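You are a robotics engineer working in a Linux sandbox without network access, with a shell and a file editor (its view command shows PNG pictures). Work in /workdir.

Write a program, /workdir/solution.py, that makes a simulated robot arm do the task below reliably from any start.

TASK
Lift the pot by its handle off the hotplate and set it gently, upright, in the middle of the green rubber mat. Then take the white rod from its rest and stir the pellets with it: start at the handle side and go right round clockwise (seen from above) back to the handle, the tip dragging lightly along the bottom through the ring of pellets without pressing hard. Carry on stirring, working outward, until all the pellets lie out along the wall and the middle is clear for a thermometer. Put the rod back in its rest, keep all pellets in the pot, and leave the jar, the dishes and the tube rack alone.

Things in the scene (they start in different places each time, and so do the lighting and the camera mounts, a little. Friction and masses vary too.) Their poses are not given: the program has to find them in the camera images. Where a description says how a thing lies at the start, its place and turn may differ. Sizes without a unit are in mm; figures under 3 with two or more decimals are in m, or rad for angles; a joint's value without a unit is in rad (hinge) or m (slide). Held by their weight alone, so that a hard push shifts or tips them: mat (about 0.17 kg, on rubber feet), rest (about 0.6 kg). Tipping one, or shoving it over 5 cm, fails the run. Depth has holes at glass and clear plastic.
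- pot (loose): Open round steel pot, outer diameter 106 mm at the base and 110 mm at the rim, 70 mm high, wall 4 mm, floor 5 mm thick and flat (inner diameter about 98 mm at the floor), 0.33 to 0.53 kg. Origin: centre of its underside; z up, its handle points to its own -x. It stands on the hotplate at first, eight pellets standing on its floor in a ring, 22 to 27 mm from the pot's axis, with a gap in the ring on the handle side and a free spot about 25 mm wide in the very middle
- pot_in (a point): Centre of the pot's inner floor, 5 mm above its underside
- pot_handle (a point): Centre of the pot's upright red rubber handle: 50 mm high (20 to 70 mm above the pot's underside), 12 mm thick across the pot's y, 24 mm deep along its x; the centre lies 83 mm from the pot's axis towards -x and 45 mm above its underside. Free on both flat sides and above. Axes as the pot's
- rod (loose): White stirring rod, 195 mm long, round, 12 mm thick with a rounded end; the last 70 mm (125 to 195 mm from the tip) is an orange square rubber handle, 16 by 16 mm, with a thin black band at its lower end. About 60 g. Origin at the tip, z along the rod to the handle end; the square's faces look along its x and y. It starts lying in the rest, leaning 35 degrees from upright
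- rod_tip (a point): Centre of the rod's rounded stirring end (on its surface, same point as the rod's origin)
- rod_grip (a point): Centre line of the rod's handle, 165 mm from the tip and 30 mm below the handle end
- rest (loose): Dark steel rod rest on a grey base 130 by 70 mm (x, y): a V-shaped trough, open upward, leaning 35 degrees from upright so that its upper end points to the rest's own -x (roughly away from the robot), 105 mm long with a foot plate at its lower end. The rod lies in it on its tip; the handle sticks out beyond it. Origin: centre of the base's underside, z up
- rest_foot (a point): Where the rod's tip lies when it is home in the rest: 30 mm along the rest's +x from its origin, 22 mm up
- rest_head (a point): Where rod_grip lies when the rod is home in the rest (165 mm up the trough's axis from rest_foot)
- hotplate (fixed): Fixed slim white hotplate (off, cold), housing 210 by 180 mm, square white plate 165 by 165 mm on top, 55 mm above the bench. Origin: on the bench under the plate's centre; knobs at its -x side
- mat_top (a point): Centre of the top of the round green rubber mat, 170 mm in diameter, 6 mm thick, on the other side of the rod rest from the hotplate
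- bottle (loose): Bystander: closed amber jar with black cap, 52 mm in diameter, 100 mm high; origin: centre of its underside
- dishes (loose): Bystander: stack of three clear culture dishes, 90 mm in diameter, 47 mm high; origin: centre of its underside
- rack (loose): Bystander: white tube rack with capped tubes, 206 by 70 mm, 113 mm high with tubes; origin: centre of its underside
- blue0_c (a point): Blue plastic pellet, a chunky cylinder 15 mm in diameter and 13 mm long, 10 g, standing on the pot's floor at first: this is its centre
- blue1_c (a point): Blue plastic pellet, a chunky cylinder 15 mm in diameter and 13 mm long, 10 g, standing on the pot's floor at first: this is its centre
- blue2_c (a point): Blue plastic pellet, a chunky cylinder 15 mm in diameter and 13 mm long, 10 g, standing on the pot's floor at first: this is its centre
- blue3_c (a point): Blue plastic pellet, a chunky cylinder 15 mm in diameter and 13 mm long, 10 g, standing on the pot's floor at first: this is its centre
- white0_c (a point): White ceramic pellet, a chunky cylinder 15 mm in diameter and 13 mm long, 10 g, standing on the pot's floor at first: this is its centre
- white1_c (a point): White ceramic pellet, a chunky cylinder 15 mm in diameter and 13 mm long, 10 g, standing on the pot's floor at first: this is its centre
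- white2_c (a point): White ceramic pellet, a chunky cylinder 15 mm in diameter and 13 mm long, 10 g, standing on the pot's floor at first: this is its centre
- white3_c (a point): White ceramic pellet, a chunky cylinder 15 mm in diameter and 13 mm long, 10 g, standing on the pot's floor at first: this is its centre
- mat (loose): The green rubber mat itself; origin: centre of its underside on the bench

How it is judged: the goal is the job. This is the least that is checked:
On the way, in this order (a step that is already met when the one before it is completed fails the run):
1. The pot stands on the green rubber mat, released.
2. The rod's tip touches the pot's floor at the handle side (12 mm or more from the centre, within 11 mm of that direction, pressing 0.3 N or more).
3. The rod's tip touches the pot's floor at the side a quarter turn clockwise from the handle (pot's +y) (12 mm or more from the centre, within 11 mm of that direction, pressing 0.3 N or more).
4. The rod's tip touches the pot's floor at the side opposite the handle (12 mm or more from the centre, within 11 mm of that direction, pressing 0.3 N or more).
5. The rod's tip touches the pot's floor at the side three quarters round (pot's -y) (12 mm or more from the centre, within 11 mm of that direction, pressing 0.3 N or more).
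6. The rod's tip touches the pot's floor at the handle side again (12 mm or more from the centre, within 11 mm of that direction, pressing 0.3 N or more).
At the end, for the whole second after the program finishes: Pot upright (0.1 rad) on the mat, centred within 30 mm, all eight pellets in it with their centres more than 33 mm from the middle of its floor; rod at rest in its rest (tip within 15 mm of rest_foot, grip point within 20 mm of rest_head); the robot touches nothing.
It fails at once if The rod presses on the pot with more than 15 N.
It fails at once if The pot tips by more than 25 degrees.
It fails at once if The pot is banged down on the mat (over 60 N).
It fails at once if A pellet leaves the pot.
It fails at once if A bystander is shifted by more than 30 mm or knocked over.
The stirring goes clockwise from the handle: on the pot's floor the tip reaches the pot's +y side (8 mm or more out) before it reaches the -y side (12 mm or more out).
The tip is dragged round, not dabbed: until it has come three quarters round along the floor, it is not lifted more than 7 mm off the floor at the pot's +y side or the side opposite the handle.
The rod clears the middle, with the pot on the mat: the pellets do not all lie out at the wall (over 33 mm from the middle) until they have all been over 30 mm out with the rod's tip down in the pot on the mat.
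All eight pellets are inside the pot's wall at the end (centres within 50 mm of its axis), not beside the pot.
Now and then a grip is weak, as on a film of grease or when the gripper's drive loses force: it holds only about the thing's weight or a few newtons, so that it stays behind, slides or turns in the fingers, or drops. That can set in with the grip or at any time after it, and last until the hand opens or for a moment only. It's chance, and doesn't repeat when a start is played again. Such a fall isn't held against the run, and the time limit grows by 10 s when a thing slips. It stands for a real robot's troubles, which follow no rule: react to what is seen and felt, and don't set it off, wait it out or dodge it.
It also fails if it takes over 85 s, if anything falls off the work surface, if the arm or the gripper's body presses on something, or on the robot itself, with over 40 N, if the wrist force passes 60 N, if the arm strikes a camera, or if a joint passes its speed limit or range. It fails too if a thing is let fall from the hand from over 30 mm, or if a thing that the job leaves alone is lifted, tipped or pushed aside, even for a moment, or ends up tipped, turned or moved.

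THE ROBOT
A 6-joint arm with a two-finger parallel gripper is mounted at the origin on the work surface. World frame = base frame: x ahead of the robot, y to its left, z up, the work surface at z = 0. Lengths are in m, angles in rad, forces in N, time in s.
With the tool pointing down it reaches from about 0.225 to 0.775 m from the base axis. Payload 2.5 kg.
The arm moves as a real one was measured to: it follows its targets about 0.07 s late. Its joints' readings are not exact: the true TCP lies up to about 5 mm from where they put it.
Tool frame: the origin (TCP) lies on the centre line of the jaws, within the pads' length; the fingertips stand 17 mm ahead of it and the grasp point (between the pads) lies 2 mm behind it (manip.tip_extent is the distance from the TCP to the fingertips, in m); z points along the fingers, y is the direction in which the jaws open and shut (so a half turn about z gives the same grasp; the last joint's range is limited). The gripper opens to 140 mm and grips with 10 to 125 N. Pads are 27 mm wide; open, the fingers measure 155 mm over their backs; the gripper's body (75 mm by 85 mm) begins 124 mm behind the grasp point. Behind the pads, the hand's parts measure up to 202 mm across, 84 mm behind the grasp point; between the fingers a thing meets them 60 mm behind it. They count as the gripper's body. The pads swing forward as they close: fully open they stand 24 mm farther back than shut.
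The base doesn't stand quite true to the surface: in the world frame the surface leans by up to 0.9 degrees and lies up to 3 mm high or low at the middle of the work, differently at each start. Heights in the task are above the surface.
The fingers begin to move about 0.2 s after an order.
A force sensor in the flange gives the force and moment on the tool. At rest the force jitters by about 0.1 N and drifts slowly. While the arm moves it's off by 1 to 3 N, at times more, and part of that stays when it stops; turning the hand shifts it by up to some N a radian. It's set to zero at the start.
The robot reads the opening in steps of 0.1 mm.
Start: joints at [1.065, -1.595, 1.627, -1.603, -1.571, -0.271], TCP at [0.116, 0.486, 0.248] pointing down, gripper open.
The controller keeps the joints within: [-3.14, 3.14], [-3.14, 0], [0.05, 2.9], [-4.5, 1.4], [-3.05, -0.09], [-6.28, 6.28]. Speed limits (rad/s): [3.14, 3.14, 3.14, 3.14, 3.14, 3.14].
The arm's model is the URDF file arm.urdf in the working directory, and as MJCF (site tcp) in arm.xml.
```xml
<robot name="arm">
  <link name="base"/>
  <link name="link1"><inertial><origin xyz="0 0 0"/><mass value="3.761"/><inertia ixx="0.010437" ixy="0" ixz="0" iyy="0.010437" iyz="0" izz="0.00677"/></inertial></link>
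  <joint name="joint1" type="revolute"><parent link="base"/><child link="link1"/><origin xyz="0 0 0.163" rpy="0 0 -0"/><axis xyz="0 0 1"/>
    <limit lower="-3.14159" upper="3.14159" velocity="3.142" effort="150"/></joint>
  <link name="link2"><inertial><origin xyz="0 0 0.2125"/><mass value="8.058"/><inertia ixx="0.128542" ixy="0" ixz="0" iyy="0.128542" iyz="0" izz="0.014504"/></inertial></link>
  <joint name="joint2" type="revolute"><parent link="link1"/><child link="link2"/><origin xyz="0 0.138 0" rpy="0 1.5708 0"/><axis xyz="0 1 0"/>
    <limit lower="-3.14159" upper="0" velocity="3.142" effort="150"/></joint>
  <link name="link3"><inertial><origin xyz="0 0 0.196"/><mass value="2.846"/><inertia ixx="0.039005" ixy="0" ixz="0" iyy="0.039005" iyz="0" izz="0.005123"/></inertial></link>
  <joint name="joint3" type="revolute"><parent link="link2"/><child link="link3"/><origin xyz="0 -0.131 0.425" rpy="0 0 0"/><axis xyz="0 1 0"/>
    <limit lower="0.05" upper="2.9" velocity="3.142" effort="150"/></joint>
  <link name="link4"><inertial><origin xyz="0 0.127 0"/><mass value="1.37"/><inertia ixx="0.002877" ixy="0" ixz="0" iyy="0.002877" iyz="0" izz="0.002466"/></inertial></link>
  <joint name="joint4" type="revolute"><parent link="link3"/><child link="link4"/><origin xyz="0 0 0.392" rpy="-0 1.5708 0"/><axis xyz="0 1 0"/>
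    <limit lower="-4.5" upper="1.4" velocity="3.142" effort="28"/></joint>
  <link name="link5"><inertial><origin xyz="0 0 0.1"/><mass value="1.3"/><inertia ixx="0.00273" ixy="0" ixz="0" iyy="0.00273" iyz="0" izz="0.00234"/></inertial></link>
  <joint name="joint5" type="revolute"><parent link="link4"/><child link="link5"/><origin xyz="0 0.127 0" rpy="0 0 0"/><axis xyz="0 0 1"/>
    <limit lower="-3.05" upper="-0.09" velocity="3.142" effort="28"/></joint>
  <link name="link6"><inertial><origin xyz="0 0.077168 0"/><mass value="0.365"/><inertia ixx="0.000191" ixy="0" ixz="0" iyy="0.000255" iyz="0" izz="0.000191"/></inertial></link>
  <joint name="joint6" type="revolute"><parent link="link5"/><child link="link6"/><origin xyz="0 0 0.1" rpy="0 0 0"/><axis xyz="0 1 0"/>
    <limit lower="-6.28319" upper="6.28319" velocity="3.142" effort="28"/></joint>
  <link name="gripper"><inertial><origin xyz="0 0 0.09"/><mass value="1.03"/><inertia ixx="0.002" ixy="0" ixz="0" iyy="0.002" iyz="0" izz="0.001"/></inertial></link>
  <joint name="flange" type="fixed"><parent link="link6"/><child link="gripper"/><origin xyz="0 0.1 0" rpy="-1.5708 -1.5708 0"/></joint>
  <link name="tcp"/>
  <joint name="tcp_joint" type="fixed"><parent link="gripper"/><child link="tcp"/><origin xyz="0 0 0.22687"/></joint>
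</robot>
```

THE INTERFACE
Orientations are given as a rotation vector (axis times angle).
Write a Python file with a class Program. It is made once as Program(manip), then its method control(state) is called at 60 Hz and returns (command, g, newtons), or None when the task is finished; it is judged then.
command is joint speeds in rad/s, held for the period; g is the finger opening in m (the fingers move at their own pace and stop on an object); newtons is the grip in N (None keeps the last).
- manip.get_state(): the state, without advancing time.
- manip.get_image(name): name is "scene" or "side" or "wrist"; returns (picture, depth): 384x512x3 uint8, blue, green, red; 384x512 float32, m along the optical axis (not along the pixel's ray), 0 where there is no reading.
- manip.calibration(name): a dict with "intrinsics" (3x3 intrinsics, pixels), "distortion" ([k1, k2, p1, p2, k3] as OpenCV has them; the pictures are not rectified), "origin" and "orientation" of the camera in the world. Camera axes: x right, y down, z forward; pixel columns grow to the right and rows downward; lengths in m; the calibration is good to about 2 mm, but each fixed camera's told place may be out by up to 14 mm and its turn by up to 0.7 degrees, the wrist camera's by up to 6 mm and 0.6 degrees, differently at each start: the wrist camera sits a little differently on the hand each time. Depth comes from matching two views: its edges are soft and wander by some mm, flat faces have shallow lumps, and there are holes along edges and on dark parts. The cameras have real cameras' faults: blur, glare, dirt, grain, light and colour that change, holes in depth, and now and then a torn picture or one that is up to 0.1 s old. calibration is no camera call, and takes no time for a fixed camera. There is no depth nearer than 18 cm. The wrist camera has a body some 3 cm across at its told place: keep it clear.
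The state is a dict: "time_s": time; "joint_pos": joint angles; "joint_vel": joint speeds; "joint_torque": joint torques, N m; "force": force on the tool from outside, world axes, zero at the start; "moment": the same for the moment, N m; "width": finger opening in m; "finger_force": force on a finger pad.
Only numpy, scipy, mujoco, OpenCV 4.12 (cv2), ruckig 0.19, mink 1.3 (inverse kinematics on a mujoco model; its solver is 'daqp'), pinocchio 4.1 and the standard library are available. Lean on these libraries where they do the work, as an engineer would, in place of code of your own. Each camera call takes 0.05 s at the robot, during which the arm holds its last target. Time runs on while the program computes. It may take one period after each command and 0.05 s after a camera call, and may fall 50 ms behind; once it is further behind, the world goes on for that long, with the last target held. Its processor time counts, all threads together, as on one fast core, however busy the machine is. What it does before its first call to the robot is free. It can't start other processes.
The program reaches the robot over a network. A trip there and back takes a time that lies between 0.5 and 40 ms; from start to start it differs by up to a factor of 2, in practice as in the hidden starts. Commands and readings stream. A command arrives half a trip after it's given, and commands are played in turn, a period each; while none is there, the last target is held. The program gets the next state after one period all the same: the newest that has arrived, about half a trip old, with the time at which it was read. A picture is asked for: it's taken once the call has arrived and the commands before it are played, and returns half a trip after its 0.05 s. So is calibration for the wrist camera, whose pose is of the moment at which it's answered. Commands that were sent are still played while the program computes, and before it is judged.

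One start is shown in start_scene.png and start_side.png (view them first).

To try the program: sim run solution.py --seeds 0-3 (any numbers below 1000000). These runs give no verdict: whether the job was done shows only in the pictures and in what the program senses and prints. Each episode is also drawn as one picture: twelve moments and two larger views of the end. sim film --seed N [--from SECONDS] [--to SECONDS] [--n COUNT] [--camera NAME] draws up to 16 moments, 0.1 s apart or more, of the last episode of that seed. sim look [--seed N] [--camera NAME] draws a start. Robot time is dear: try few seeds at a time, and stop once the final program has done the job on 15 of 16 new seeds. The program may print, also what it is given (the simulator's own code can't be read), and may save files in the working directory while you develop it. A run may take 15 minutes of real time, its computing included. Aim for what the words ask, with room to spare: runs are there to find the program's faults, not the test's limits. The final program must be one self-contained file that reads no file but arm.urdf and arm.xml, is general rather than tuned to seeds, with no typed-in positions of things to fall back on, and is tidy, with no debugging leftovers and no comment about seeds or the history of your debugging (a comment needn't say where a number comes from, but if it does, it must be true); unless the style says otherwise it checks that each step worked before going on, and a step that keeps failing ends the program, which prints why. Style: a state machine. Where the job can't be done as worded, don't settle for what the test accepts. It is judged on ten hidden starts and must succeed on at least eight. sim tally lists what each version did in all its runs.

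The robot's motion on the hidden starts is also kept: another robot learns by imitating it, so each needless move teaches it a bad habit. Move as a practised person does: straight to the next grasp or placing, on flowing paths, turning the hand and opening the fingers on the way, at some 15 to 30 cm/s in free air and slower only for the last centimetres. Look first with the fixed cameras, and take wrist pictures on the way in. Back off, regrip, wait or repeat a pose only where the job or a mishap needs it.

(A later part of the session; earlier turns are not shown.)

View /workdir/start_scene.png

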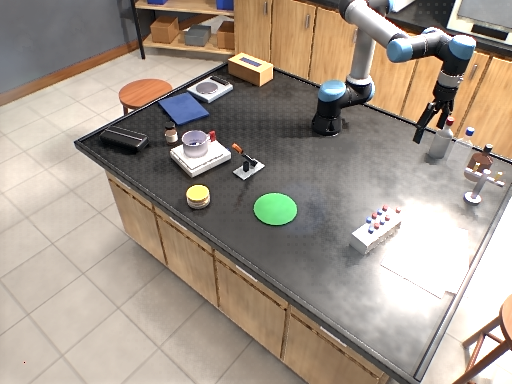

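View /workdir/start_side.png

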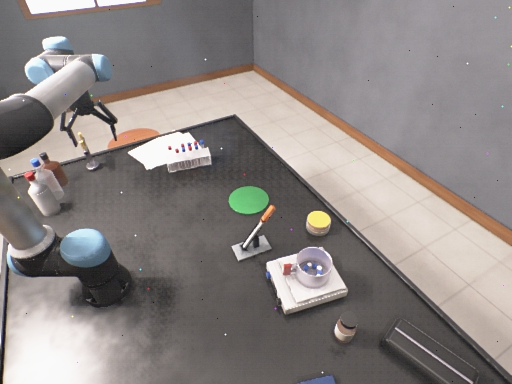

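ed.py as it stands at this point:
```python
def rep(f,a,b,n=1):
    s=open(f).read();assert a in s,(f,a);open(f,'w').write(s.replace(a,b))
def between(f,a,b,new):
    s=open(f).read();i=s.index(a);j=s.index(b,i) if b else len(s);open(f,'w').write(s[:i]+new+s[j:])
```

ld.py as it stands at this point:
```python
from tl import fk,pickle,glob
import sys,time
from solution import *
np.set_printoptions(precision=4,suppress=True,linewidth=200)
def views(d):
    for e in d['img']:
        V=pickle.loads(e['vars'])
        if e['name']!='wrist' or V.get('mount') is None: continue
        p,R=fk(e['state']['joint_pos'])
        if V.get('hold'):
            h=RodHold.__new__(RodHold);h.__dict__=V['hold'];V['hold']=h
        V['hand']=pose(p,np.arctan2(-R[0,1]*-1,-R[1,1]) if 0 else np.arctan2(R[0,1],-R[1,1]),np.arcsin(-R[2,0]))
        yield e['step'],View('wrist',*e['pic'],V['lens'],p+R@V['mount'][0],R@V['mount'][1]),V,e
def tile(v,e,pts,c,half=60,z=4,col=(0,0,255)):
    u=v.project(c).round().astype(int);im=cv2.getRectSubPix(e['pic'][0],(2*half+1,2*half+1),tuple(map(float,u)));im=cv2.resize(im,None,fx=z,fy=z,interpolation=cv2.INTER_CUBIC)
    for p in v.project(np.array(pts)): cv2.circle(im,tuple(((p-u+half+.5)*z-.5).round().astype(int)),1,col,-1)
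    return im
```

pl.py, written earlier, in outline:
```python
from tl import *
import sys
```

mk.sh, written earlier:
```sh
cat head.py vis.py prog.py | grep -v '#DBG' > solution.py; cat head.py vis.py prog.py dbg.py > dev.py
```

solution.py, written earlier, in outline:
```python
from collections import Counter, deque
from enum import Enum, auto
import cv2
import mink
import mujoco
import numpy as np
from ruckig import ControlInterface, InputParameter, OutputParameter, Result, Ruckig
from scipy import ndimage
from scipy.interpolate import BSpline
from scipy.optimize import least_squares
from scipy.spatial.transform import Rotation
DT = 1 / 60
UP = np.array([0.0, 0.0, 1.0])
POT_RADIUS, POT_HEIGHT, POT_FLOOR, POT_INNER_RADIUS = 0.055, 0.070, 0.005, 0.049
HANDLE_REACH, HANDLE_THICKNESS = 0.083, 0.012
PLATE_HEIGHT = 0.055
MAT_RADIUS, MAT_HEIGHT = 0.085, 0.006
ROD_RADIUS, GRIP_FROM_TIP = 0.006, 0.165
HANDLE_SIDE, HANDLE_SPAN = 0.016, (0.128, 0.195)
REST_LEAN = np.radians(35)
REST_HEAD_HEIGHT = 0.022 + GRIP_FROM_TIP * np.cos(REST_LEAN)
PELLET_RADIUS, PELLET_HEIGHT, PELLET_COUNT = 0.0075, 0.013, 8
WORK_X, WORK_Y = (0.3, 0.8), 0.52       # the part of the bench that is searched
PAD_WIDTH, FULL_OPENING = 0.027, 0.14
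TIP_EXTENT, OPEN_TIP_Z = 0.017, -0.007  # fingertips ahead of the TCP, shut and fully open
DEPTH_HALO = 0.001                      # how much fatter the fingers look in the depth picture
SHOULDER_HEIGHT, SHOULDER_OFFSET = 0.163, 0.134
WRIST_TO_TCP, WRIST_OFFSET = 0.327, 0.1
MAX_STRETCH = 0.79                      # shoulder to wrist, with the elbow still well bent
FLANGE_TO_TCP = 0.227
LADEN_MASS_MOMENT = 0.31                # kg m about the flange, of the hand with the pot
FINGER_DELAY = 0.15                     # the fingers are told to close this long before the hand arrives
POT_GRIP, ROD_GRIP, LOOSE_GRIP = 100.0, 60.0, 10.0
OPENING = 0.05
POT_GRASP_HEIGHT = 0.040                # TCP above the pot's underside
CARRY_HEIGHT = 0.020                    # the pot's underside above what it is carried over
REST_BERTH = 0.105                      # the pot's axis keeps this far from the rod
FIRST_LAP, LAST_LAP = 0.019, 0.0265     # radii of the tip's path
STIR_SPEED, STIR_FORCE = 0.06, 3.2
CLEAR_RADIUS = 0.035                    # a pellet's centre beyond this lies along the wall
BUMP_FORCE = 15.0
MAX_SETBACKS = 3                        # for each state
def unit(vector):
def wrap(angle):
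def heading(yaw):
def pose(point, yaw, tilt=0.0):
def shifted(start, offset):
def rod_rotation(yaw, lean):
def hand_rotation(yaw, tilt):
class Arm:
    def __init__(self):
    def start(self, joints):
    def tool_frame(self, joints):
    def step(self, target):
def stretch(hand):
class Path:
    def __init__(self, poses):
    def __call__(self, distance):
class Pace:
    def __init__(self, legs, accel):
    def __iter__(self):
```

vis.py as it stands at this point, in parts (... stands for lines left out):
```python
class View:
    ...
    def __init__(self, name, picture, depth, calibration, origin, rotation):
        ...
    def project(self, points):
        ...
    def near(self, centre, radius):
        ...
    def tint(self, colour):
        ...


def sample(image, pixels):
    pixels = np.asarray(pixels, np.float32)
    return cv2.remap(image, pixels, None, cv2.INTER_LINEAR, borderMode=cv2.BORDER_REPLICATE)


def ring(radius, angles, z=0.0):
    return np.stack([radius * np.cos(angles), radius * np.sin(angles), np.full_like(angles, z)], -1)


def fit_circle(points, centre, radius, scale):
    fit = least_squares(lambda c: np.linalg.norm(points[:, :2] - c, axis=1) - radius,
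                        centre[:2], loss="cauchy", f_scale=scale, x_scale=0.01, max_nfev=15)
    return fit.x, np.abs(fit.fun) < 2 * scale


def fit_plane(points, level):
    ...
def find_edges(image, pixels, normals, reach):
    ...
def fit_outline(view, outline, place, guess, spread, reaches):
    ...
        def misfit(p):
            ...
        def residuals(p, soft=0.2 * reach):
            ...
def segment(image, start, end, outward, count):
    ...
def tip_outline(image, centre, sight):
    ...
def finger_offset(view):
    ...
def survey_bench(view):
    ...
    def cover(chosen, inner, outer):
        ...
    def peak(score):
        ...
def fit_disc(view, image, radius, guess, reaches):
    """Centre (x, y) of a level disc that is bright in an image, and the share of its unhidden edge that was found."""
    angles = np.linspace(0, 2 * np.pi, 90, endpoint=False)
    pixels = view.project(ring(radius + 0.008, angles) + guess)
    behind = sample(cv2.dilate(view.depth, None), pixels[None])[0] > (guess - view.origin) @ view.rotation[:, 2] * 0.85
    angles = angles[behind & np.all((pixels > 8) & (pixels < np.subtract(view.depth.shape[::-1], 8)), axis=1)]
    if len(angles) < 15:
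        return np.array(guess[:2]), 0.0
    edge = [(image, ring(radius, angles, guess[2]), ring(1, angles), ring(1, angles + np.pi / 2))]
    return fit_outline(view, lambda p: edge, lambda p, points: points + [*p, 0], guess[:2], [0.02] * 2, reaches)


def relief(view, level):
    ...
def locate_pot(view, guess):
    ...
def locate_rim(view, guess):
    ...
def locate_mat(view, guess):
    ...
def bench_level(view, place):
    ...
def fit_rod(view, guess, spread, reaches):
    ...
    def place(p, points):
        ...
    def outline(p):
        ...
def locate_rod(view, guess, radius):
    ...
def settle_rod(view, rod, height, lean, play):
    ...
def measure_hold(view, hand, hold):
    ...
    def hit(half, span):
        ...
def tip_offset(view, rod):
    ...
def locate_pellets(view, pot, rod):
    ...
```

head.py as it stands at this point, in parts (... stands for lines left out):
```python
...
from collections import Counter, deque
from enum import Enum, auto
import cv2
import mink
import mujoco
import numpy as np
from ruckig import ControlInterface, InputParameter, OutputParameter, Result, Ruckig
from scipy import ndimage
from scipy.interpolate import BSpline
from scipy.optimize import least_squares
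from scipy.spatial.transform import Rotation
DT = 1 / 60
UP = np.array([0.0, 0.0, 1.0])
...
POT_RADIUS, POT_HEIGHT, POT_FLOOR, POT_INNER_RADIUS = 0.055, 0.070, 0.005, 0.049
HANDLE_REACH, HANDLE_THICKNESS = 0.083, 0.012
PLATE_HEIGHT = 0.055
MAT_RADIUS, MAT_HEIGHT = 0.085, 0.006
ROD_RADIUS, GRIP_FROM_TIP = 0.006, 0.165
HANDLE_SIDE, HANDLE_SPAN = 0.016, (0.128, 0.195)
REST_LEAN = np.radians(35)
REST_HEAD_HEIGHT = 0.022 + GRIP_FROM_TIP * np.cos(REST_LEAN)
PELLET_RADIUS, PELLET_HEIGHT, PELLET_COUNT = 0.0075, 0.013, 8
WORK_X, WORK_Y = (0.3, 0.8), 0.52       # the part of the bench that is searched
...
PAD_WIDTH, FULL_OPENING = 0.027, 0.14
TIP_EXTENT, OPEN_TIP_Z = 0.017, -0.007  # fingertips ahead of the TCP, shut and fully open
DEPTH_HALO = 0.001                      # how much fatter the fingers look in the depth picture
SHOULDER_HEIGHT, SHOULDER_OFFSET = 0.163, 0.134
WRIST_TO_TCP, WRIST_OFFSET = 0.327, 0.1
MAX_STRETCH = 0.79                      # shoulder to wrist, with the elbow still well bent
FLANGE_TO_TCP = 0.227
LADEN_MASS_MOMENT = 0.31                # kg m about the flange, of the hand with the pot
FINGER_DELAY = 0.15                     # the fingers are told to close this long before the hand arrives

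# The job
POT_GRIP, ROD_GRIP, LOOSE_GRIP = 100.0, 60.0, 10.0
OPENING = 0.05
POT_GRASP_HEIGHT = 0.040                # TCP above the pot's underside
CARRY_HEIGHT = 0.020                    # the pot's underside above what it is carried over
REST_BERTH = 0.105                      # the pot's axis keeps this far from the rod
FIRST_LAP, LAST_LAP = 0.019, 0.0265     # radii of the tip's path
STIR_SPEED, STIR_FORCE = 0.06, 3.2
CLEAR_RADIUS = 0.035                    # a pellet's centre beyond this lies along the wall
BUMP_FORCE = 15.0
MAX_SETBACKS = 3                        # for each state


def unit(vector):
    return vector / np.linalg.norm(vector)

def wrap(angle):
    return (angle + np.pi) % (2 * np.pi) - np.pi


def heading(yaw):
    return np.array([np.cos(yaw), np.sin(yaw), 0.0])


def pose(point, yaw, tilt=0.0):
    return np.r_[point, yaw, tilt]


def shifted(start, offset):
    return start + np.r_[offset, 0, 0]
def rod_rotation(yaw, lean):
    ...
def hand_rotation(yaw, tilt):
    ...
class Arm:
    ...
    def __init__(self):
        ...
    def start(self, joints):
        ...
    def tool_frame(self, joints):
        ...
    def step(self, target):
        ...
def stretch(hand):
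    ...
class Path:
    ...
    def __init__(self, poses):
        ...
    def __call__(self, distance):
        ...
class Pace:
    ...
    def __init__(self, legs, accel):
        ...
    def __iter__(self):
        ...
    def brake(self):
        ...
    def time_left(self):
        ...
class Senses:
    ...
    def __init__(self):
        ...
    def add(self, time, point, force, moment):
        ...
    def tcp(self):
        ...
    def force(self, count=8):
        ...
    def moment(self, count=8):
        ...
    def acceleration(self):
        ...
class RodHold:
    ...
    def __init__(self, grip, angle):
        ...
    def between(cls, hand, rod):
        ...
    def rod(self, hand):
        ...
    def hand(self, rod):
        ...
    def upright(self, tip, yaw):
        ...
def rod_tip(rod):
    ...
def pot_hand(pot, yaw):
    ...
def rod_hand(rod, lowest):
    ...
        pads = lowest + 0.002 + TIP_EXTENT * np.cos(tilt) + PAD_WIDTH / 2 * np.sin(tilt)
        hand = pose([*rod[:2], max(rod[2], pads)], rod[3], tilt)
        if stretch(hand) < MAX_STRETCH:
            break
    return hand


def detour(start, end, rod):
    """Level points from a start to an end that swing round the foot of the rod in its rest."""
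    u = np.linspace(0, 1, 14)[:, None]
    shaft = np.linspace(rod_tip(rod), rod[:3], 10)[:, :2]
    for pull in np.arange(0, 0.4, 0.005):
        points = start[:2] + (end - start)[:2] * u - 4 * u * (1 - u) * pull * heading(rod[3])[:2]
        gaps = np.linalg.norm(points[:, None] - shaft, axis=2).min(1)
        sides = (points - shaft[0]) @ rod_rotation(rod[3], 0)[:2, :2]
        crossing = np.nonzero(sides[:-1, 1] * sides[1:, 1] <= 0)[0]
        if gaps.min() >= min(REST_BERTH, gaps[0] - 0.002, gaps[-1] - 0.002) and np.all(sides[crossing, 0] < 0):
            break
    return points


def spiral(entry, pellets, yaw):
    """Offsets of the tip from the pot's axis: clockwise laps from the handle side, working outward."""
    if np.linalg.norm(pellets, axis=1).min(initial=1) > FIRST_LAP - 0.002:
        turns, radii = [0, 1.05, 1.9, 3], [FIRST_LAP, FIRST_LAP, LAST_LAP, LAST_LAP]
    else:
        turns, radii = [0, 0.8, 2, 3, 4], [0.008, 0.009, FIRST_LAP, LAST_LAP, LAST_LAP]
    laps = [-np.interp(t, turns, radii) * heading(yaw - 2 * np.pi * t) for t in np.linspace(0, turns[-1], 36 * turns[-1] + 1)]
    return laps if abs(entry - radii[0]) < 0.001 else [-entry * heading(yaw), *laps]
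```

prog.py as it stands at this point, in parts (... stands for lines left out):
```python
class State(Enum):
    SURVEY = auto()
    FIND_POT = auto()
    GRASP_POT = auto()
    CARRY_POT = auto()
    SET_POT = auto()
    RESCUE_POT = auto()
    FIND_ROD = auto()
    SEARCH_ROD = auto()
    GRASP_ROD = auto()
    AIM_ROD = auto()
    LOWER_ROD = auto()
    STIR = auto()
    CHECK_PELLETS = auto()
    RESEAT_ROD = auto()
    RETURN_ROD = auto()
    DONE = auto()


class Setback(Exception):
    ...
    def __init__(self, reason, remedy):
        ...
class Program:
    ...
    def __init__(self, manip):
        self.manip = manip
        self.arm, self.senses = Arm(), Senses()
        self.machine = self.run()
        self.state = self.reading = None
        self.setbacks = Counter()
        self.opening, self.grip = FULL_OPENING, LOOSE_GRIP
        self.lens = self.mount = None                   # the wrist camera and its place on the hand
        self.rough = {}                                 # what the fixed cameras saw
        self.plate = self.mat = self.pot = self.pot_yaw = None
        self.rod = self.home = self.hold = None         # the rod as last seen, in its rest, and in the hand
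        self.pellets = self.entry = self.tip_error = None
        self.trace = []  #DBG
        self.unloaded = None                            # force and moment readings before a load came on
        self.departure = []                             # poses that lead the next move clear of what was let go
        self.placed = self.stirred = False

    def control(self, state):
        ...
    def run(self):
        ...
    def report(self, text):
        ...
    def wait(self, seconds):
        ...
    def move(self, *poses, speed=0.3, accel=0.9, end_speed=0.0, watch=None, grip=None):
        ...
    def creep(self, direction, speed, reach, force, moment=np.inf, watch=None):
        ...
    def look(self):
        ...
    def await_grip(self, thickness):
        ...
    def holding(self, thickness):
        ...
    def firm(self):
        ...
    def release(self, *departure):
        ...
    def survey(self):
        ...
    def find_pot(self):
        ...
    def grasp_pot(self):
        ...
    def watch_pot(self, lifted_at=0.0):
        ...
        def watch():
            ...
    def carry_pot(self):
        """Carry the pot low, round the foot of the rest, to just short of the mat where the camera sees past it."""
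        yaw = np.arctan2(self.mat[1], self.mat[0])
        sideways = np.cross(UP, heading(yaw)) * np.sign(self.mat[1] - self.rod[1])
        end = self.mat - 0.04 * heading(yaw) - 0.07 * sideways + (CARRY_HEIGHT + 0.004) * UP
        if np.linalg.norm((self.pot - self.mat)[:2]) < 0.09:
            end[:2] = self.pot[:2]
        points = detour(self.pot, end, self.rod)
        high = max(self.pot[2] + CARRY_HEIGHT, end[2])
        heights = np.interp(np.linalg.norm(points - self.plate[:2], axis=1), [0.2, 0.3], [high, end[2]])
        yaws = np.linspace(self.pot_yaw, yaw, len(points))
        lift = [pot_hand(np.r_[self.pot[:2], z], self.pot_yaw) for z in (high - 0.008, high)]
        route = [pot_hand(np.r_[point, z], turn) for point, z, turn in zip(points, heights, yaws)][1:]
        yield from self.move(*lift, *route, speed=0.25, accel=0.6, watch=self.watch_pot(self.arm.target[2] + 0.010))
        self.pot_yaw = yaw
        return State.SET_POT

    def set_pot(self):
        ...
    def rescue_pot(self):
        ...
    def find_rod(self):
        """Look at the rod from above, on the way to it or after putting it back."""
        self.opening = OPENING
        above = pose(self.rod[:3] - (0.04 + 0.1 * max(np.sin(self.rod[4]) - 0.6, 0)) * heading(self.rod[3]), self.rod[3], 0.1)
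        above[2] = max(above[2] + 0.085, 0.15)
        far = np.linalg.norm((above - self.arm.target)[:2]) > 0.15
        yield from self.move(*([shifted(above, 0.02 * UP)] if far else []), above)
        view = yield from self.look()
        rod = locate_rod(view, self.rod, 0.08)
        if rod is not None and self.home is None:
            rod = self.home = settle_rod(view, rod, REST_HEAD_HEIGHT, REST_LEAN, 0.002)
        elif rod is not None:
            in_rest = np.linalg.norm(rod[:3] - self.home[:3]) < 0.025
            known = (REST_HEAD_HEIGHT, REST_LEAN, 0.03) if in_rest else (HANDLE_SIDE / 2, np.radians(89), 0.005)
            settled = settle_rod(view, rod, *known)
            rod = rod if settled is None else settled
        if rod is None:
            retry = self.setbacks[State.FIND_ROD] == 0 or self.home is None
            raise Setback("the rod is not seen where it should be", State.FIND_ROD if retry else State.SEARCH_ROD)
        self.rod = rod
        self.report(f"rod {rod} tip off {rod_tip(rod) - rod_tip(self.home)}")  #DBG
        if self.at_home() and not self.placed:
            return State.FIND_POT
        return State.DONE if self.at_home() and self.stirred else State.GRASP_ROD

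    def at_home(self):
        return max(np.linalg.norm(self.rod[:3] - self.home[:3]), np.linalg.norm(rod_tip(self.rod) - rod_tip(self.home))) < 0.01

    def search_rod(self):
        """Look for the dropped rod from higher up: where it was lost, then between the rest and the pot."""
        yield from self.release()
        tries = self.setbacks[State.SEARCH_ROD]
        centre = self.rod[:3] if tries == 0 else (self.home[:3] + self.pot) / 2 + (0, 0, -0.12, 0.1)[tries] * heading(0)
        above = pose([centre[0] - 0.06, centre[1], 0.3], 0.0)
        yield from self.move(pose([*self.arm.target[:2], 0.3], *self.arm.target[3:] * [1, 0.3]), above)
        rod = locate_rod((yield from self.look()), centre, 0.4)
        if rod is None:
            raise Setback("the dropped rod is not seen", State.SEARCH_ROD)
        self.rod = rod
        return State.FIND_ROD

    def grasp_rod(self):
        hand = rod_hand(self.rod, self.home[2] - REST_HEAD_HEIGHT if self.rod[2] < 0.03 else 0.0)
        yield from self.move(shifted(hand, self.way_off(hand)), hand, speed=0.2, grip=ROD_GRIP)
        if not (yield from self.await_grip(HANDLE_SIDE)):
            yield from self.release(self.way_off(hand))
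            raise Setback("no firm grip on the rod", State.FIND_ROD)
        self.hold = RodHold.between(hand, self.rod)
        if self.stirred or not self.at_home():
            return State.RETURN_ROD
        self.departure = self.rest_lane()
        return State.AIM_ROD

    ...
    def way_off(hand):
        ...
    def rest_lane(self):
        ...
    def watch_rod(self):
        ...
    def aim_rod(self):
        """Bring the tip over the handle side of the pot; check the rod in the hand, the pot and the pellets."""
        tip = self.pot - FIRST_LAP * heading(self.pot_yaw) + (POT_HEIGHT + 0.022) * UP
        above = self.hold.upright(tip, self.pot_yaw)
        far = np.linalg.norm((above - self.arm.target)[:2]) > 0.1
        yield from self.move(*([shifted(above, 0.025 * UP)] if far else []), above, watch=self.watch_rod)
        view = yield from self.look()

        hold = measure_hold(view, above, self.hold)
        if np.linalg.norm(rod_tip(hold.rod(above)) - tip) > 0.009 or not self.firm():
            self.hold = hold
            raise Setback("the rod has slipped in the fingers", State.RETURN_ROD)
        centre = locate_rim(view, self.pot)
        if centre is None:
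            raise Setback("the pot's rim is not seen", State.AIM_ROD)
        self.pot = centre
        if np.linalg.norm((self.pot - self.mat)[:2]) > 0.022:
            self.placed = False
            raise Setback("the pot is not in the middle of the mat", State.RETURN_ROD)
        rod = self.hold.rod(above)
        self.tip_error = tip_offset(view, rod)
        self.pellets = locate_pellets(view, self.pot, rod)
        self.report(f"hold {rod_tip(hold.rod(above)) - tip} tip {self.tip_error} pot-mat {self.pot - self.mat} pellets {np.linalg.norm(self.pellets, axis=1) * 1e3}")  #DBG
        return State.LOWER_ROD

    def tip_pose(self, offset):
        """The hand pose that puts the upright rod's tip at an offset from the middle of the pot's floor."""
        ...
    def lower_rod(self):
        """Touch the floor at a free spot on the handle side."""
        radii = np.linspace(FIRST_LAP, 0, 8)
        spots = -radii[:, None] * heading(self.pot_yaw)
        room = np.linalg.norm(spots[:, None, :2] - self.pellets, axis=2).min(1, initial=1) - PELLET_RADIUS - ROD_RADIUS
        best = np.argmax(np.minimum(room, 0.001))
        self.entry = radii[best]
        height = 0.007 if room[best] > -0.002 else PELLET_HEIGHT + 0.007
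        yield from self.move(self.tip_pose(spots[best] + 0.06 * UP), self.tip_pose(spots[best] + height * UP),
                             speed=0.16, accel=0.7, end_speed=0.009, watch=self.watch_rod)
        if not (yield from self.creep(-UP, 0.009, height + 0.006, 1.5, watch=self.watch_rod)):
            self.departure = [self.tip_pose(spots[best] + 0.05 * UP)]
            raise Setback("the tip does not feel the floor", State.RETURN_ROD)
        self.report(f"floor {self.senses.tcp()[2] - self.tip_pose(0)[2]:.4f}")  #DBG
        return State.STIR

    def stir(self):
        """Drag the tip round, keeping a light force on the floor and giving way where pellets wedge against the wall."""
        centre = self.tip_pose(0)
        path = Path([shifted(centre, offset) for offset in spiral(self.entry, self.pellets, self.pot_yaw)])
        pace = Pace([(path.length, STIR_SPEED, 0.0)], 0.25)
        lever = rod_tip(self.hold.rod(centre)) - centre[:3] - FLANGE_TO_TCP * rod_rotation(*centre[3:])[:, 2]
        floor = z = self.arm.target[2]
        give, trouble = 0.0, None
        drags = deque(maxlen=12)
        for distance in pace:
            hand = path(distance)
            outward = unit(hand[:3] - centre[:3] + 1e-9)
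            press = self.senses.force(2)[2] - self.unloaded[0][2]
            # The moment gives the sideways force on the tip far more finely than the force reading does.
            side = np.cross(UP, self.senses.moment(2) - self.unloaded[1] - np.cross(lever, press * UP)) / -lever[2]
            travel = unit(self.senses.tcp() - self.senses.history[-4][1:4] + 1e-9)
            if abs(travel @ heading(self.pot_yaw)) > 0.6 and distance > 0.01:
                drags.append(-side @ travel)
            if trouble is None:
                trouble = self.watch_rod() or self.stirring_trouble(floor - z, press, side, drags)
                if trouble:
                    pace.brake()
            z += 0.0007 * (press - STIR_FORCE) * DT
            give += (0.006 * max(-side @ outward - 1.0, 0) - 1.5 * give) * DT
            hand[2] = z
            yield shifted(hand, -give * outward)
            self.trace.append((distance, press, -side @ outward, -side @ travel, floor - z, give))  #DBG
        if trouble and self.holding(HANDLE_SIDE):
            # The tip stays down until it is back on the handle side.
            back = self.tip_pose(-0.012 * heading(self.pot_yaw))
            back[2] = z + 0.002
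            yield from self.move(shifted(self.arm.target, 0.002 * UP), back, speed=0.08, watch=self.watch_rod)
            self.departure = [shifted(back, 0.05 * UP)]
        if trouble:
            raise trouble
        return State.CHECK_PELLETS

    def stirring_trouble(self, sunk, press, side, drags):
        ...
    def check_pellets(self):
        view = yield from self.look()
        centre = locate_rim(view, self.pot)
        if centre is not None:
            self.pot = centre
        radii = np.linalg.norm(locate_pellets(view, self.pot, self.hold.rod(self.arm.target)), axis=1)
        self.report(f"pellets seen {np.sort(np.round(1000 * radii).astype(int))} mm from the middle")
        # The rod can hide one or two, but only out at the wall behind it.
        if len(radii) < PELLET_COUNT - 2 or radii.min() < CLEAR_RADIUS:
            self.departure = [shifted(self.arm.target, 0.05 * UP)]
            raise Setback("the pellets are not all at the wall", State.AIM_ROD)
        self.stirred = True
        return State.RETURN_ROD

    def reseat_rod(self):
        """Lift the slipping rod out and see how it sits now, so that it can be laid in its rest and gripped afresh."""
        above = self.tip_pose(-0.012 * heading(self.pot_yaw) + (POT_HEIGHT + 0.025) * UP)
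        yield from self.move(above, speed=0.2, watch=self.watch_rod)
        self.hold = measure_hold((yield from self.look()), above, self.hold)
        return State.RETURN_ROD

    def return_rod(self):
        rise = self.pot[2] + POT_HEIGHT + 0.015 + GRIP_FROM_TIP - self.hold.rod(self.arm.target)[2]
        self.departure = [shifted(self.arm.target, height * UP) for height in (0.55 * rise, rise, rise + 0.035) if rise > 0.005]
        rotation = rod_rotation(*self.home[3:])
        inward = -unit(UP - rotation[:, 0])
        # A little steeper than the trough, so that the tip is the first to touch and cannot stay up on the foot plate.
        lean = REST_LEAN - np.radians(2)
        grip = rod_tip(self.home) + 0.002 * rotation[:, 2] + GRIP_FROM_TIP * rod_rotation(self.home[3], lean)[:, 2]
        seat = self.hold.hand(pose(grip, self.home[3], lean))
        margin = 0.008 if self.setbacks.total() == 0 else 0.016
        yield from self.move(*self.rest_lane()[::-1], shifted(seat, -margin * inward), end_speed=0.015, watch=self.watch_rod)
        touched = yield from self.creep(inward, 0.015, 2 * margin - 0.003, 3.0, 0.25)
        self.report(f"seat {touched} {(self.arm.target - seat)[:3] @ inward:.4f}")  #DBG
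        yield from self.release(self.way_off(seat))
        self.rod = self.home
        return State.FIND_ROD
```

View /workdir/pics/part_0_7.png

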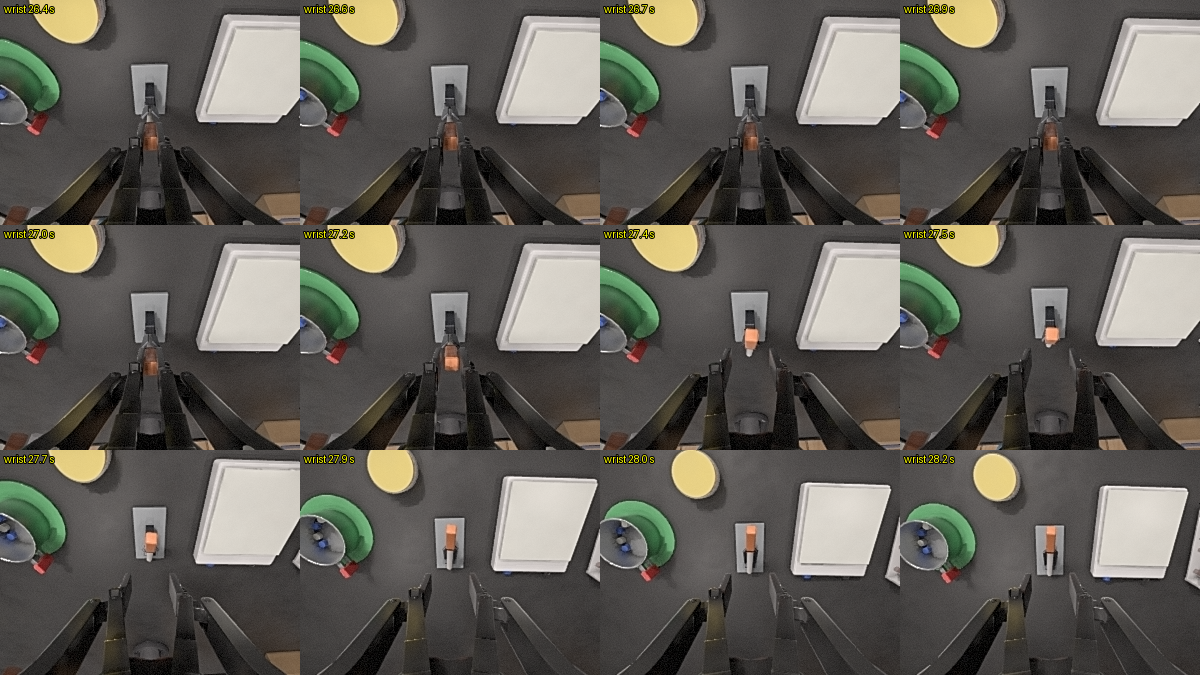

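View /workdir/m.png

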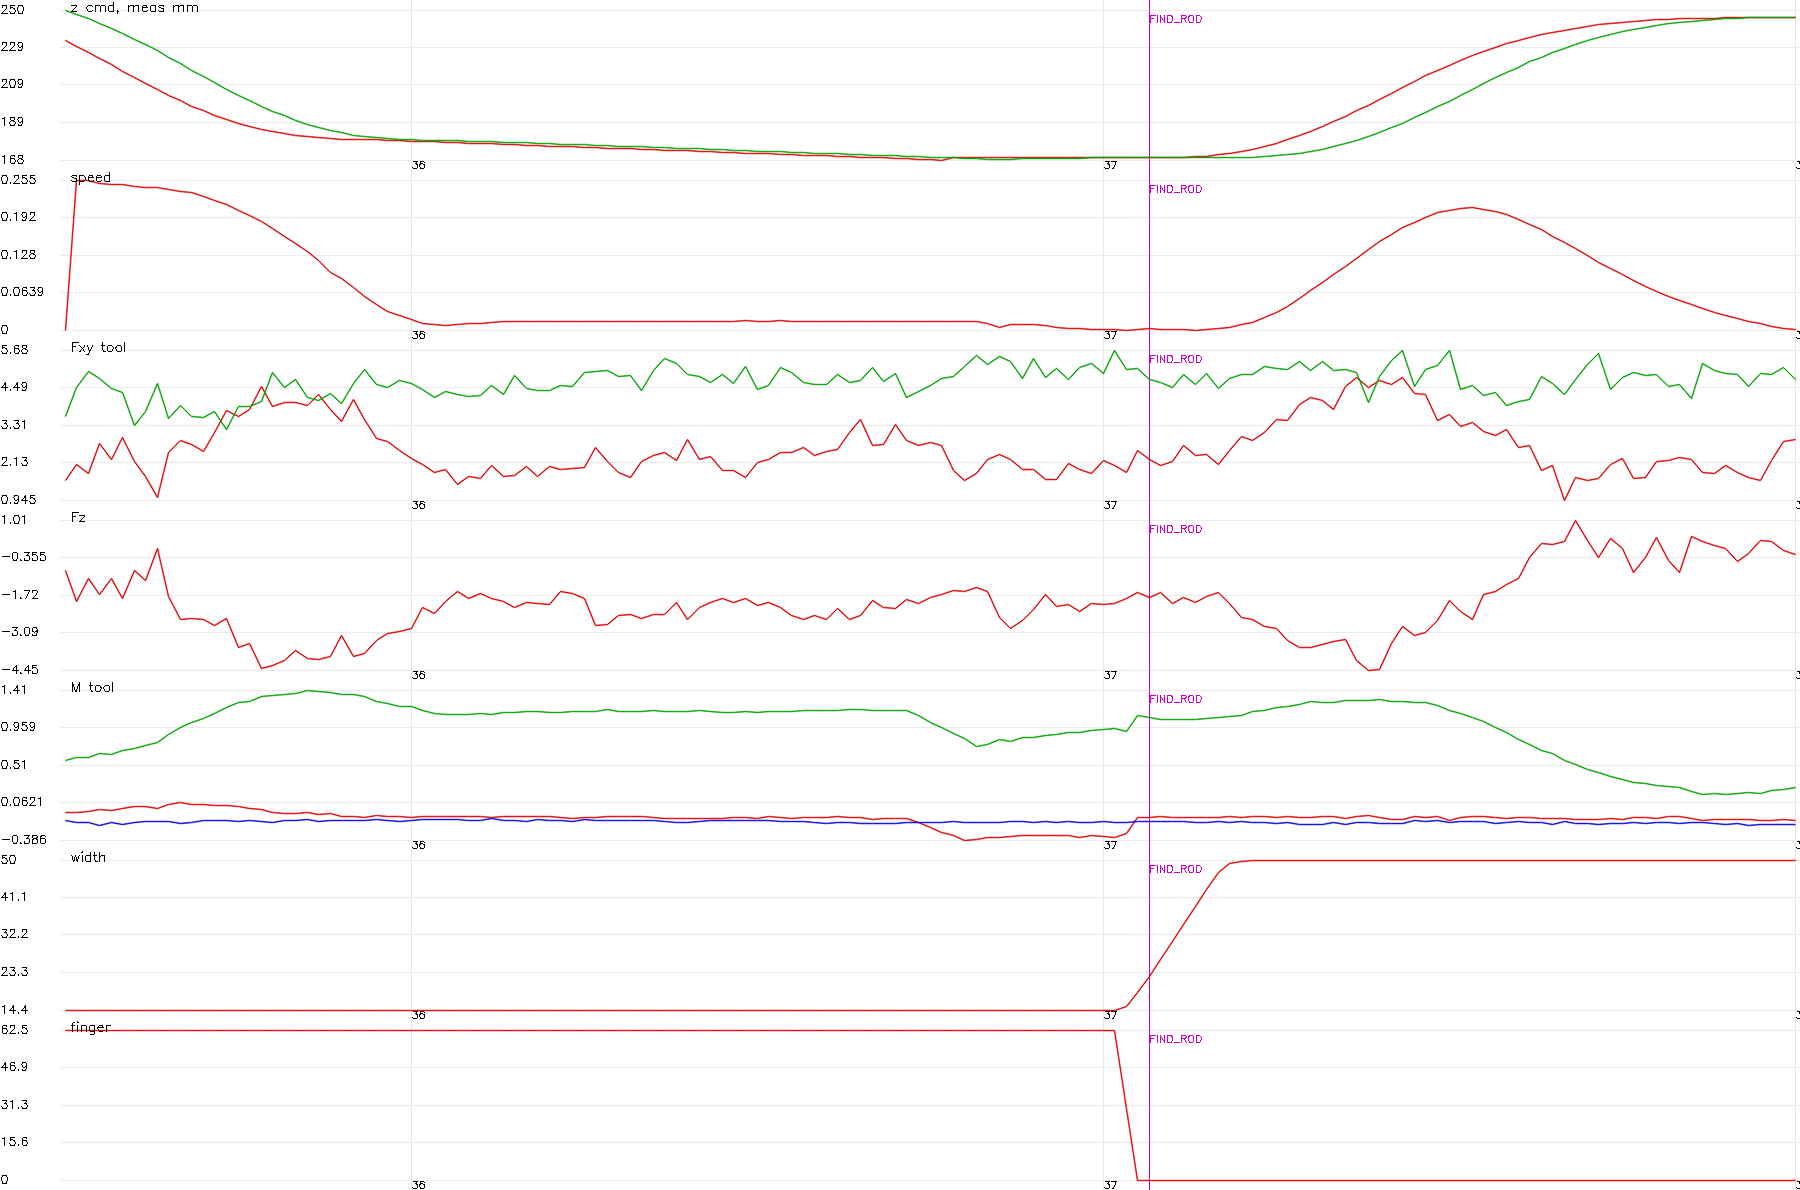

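```bash
cd /workdir; python - <<'E'
from ed import *
rep('vis.py','@ view.rotation[:, 2] * 0.85','@ view.rotation[:, 2] - 0.014')
between('head.py','def detour','def spiral','''def detour(start, end, rod):
    """Evenly spaced level points along the shortest way from a start to an end round the foot of the rod in its rest."""
    foot, frame = rod_tip(rod)[:2], rod_rotation(rod[3], 0)[:2, :2]
    ends = (np.array([start[:2], end[:2]]) - foot) @ frame
    bearings = np.arctan2(ends[:, 1], ends[:, 0]) % (2 * np.pi)
    sense = np.sign(bearings[1] - bearings[0])
    tangents = bearings + [sense, -sense] * np.arccos(np.minimum(REST_BERTH / np.linalg.norm(ends, axis=1), 1))
    arc = ring(REST_BERTH, np.linspace(*tangents, 12))[:, :2] if sense * (tangents[1] - tangents[0]) > 0 else []
    line = np.array([ends[0], *arc, ends[1]]) @ frame.T + foot
    lengths = np.r_[0, np.cumsum(np.linalg.norm(np.diff(line, axis=0), axis=1))]
    steps = np.linspace(0, lengths[-1], 2 + int(lengths[-1] / 0.05))
    return np.c_[np.interp(steps, lengths, line[:, 0]), np.interp(steps, lengths, line[:, 1])]


''')
rep('head.py','''def pose(point''','''def ring(radius, angles, z=0.0):
    return np.stack([radius * np.cos(angles), radius * np.sin(angles), np.full_like(angles, z)], -1)


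def pose(point''')
between('vis.py','def ring(','def fit_circle','')
rep('head.py','REST_BERTH = 0.105 ','REST_BERTH = 0.115 ')
between('prog.py','        yaw = np.arctan2(self.mat[1]','        if np.linalg.norm((self.pot - self.mat)[:2]) < 0.09','''        across = self.mat[1] - self.rod[1]
        short = np.sign(across) * np.clip(abs(across) - REST_BERTH - 0.015, 0, 0.065)
        end = self.mat + [-0.045, -short, CARRY_HEIGHT + 0.004]
''')
rep('prog.py','yaws = np.linspace(self.pot_yaw, yaw, len(points))','yaws = np.linspace(self.pot_yaw, 0.0, len(points))')
rep('prog.py','''0.010))
        self.pot_yaw = yaw''','''0.010))
        self.pot_yaw = 0.0''')
between('prog.py','        rotation = rod_rotation(*self.home[3:])\n        inward','        self.report(f"seat','''        inward, _, axis = rod_rotation(*self.home[3:]).T
        # The tip touches first; the rod then turns in the loosened fingers until all of it lies in the trough.
        # Let fall even a little, it would rock over the trough's upper end.
        seat = self.hold.hand(pose(self.home[:3] + 0.002 * axis, self.home[3], REST_LEAN - np.radians(1.5)))
        doubt = 0.008 if self.disturbed else 0.0
        yield from self.move(*self.rest_lane()[::-1], shifted(seat, 0.003 * axis - (0.010 + doubt) * inward + doubt * axis),
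                             end_speed=0.018, watch=self.watch_rod)
        self.grip = LOOSE_GRIP
        touched = yield from self.creep(unit(inward - 0.3 * axis), 0.018, 0.011 + 2 * doubt, 3.0, 0.8)
''')
rep('prog.py','self.placed = self.stirred = False','self.placed = self.stirred = False\n        self.disturbed = False                          # the rod may not sit in the hand as it did in its rest')
rep('prog.py','''        if self.stirred or not self.at_home():
            return''','''        self.disturbed = self.off_home() > SEATED
        if self.stirred or self.off_home() > IN_REST:
            return''')
rep('prog.py','''            self.hold = hold
''','''            self.hold, self.disturbed = hold, True
''')
rep('prog.py','''above, self.hold)
        return State.RETURN_ROD''','''above, self.hold)
        self.disturbed = True
        return State.RETURN_ROD''')
between('prog.py','        if self.at_home() and not self.placed','    def search_rod','''        fussy = self.stirred and self.setbacks[State.FIND_ROD] == 0
        if self.off_home() > (SEATED if fussy else IN_REST):
            raise Setback("the rod does not lie properly in its rest", State.GRASP_ROD)
        if not self.placed:
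            return State.FIND_POT
        return State.DONE if self.stirred else State.GRASP_ROD

    def off_home(self):
        return max(np.linalg.norm(self.rod[:3] - self.home[:3]), np.linalg.norm(rod_tip(self.rod) - rod_tip(self.home)))

''')
rep('head.py','BUMP_FORCE =','SEATED, IN_REST = 0.009, 0.013          # how far from home the rod lies when it is well in its rest, and at all\nBUMP_FORCE =')
# one more lap instead of lifting out
between('head.py','def spiral',None,'''def spiral(yaw, turns, radii):
    """Offsets from the pot's axis along clockwise laps from the handle side, with given radii after given turns."""
    return [-np.interp(t, turns, radii) * heading(yaw - 2 * np.pi * t) for t in np.linspace(0, turns[-1], 36 * turns[-1] + 1)]

''')
rep('prog.py','''        self.entry = radii[best]
''','''        if np.linalg.norm(self.pellets, axis=1).min(initial=1) > FIRST_LAP - 0.004:
            self.laps = spiral(self.pot_yaw, [0, 1.05, 1.9, 3], [FIRST_LAP, FIRST_LAP, LAST_LAP, LAST_LAP])
        else:
            self.laps = spiral(self.pot_yaw, [0, 0.8, 2, 3, 4], [0.008, 0.009, FIRST_LAP, LAST_LAP, LAST_LAP])
''')
rep('prog.py','self.pellets = self.entry = self.tip_error','self.pellets = self.laps = self.tip_error')
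rep('prog.py','''        path = Path([shifted(centre, offset) for offset in spiral(self.entry, self.pellets, self.pot_yaw)])
''','''        route = [shifted(centre, offset) for offset in self.laps]
        start = pose([*self.arm.target[:2], centre[2]], *centre[3:])
        path = Path([start, *route[int(np.linalg.norm(route[0] - start) < 0.004):]])
''')
between('prog.py','        centre = locate_rim(view, self.pot)\n        if centre is not None','        self.stirred = True','''        centre = locate_rim(view, self.pot)
        if centre is not None:
            self.pot = centre
        pellets = locate_pellets(view, self.pot, self.hold.rod(self.arm.target))
        radii = np.linalg.norm(pellets, axis=1)
        self.report(f"pellets seen {np.sort(np.round(1000 * radii).astype(int))} mm from the middle")
        # The rod can hide one or two, but only out at the wall behind it.
        if len(radii) < PELLET_COUNT - 2 or radii.min() < LAST_LAP + 0.003:
            self.departure = [shifted(self.arm.target, 0.05 * UP)]
            raise Setback("the middle is not clear", State.AIM_ROD)
        if radii.min() < CLEAR_RADIUS:
            self.tip_error = self.tip_error - np.r_[unit(pellets[radii.argmin()]), 0] * (CLEAR_RADIUS + 0.003 - radii.min())
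            self.laps = spiral(self.pot_yaw, [0, 1], [LAST_LAP, LAST_LAP])
            raise Setback("some pellets are short of the wall", State.STIR)
''')
E
sh mk.sh; cat > a12.py <<'E'
from ld import *
import solution
d=pickle.load(open(sorted(glob.glob('data/r_*'))[0],'rb'));T=[]
fo=solution.fit_outline
def spy(*a):
    r=fo(*a);print('  fit',r);return r
solution.fit_outline=spy
for step,v,V,e in views(d):
    if step=='SET_POT': print(locate_mat(v,V['mat']))
    if step in('AIM_ROD','CHECK_PELLETS'):
        r=V['hold'].rod(V['hand']);print(step,tip_offset(v,r));T.append(tile(v,e,ring(.006,np.linspace(0,6.28,16),.006)+rod_tip(r),rod_tip(r),30,7))
cv2.imwrite('m.png',np.hstack(T))
tr=np.array(d['trace']);print(tr.min(0),tr.max(0))
from pl import plot
cv2.imwrite('m.png',np.vstack([cv2.resize(np.hstack(T),(1800,450)),plot([('press,radial,drag',tr[:,1:4]),('sunk,give',tr[:,4:]*1e3)],np.arange(len(tr))/60,H=250)]))
E
python a12.py
```

View /workdir/m.png

```text
  fit (array([ 0.6622, -0.2218]), np.float64(0.7631578947368421))
  fit (array([ 0.6168, -0.1896]), np.float64(0.3684210526315789))
[ 0.6622 -0.2218  0.0072]
  fit (array([ 0.6624, -0.2217]), np.float64(0.7837837837837838))
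  fit (array([ 0.6358, -0.142 ]), np.float64(0.2916666666666667))
[ 0.6624 -0.2217  0.0072]
  fit (array([ 0.0026, -0.0003]), np.float64(0.5909090909090909))
AIM_ROD [0. 0. 0.]
  fit (array([ 0.0029, -0.0002]), np.float64(0.9545454545454546))
CHECK_PELLETS [ 0.0029 -0.0002  0.    ]
  fit (array([0.0026, 0.0005]), np.float64(0.9545454545454546))
AIM_ROD [0.0026 0.0005 0.    ]
  fit (array([ 0.0026, -0.    ]), np.float64(1.0))
CHECK_PELLETS [ 0.0026 -0.      0.    ]
[ 0.      0.622  -0.4144 -0.154  -0.0001  0.    ] [0.428  5.5209 3.8939 2.8484 0.0009 0.0023]
```

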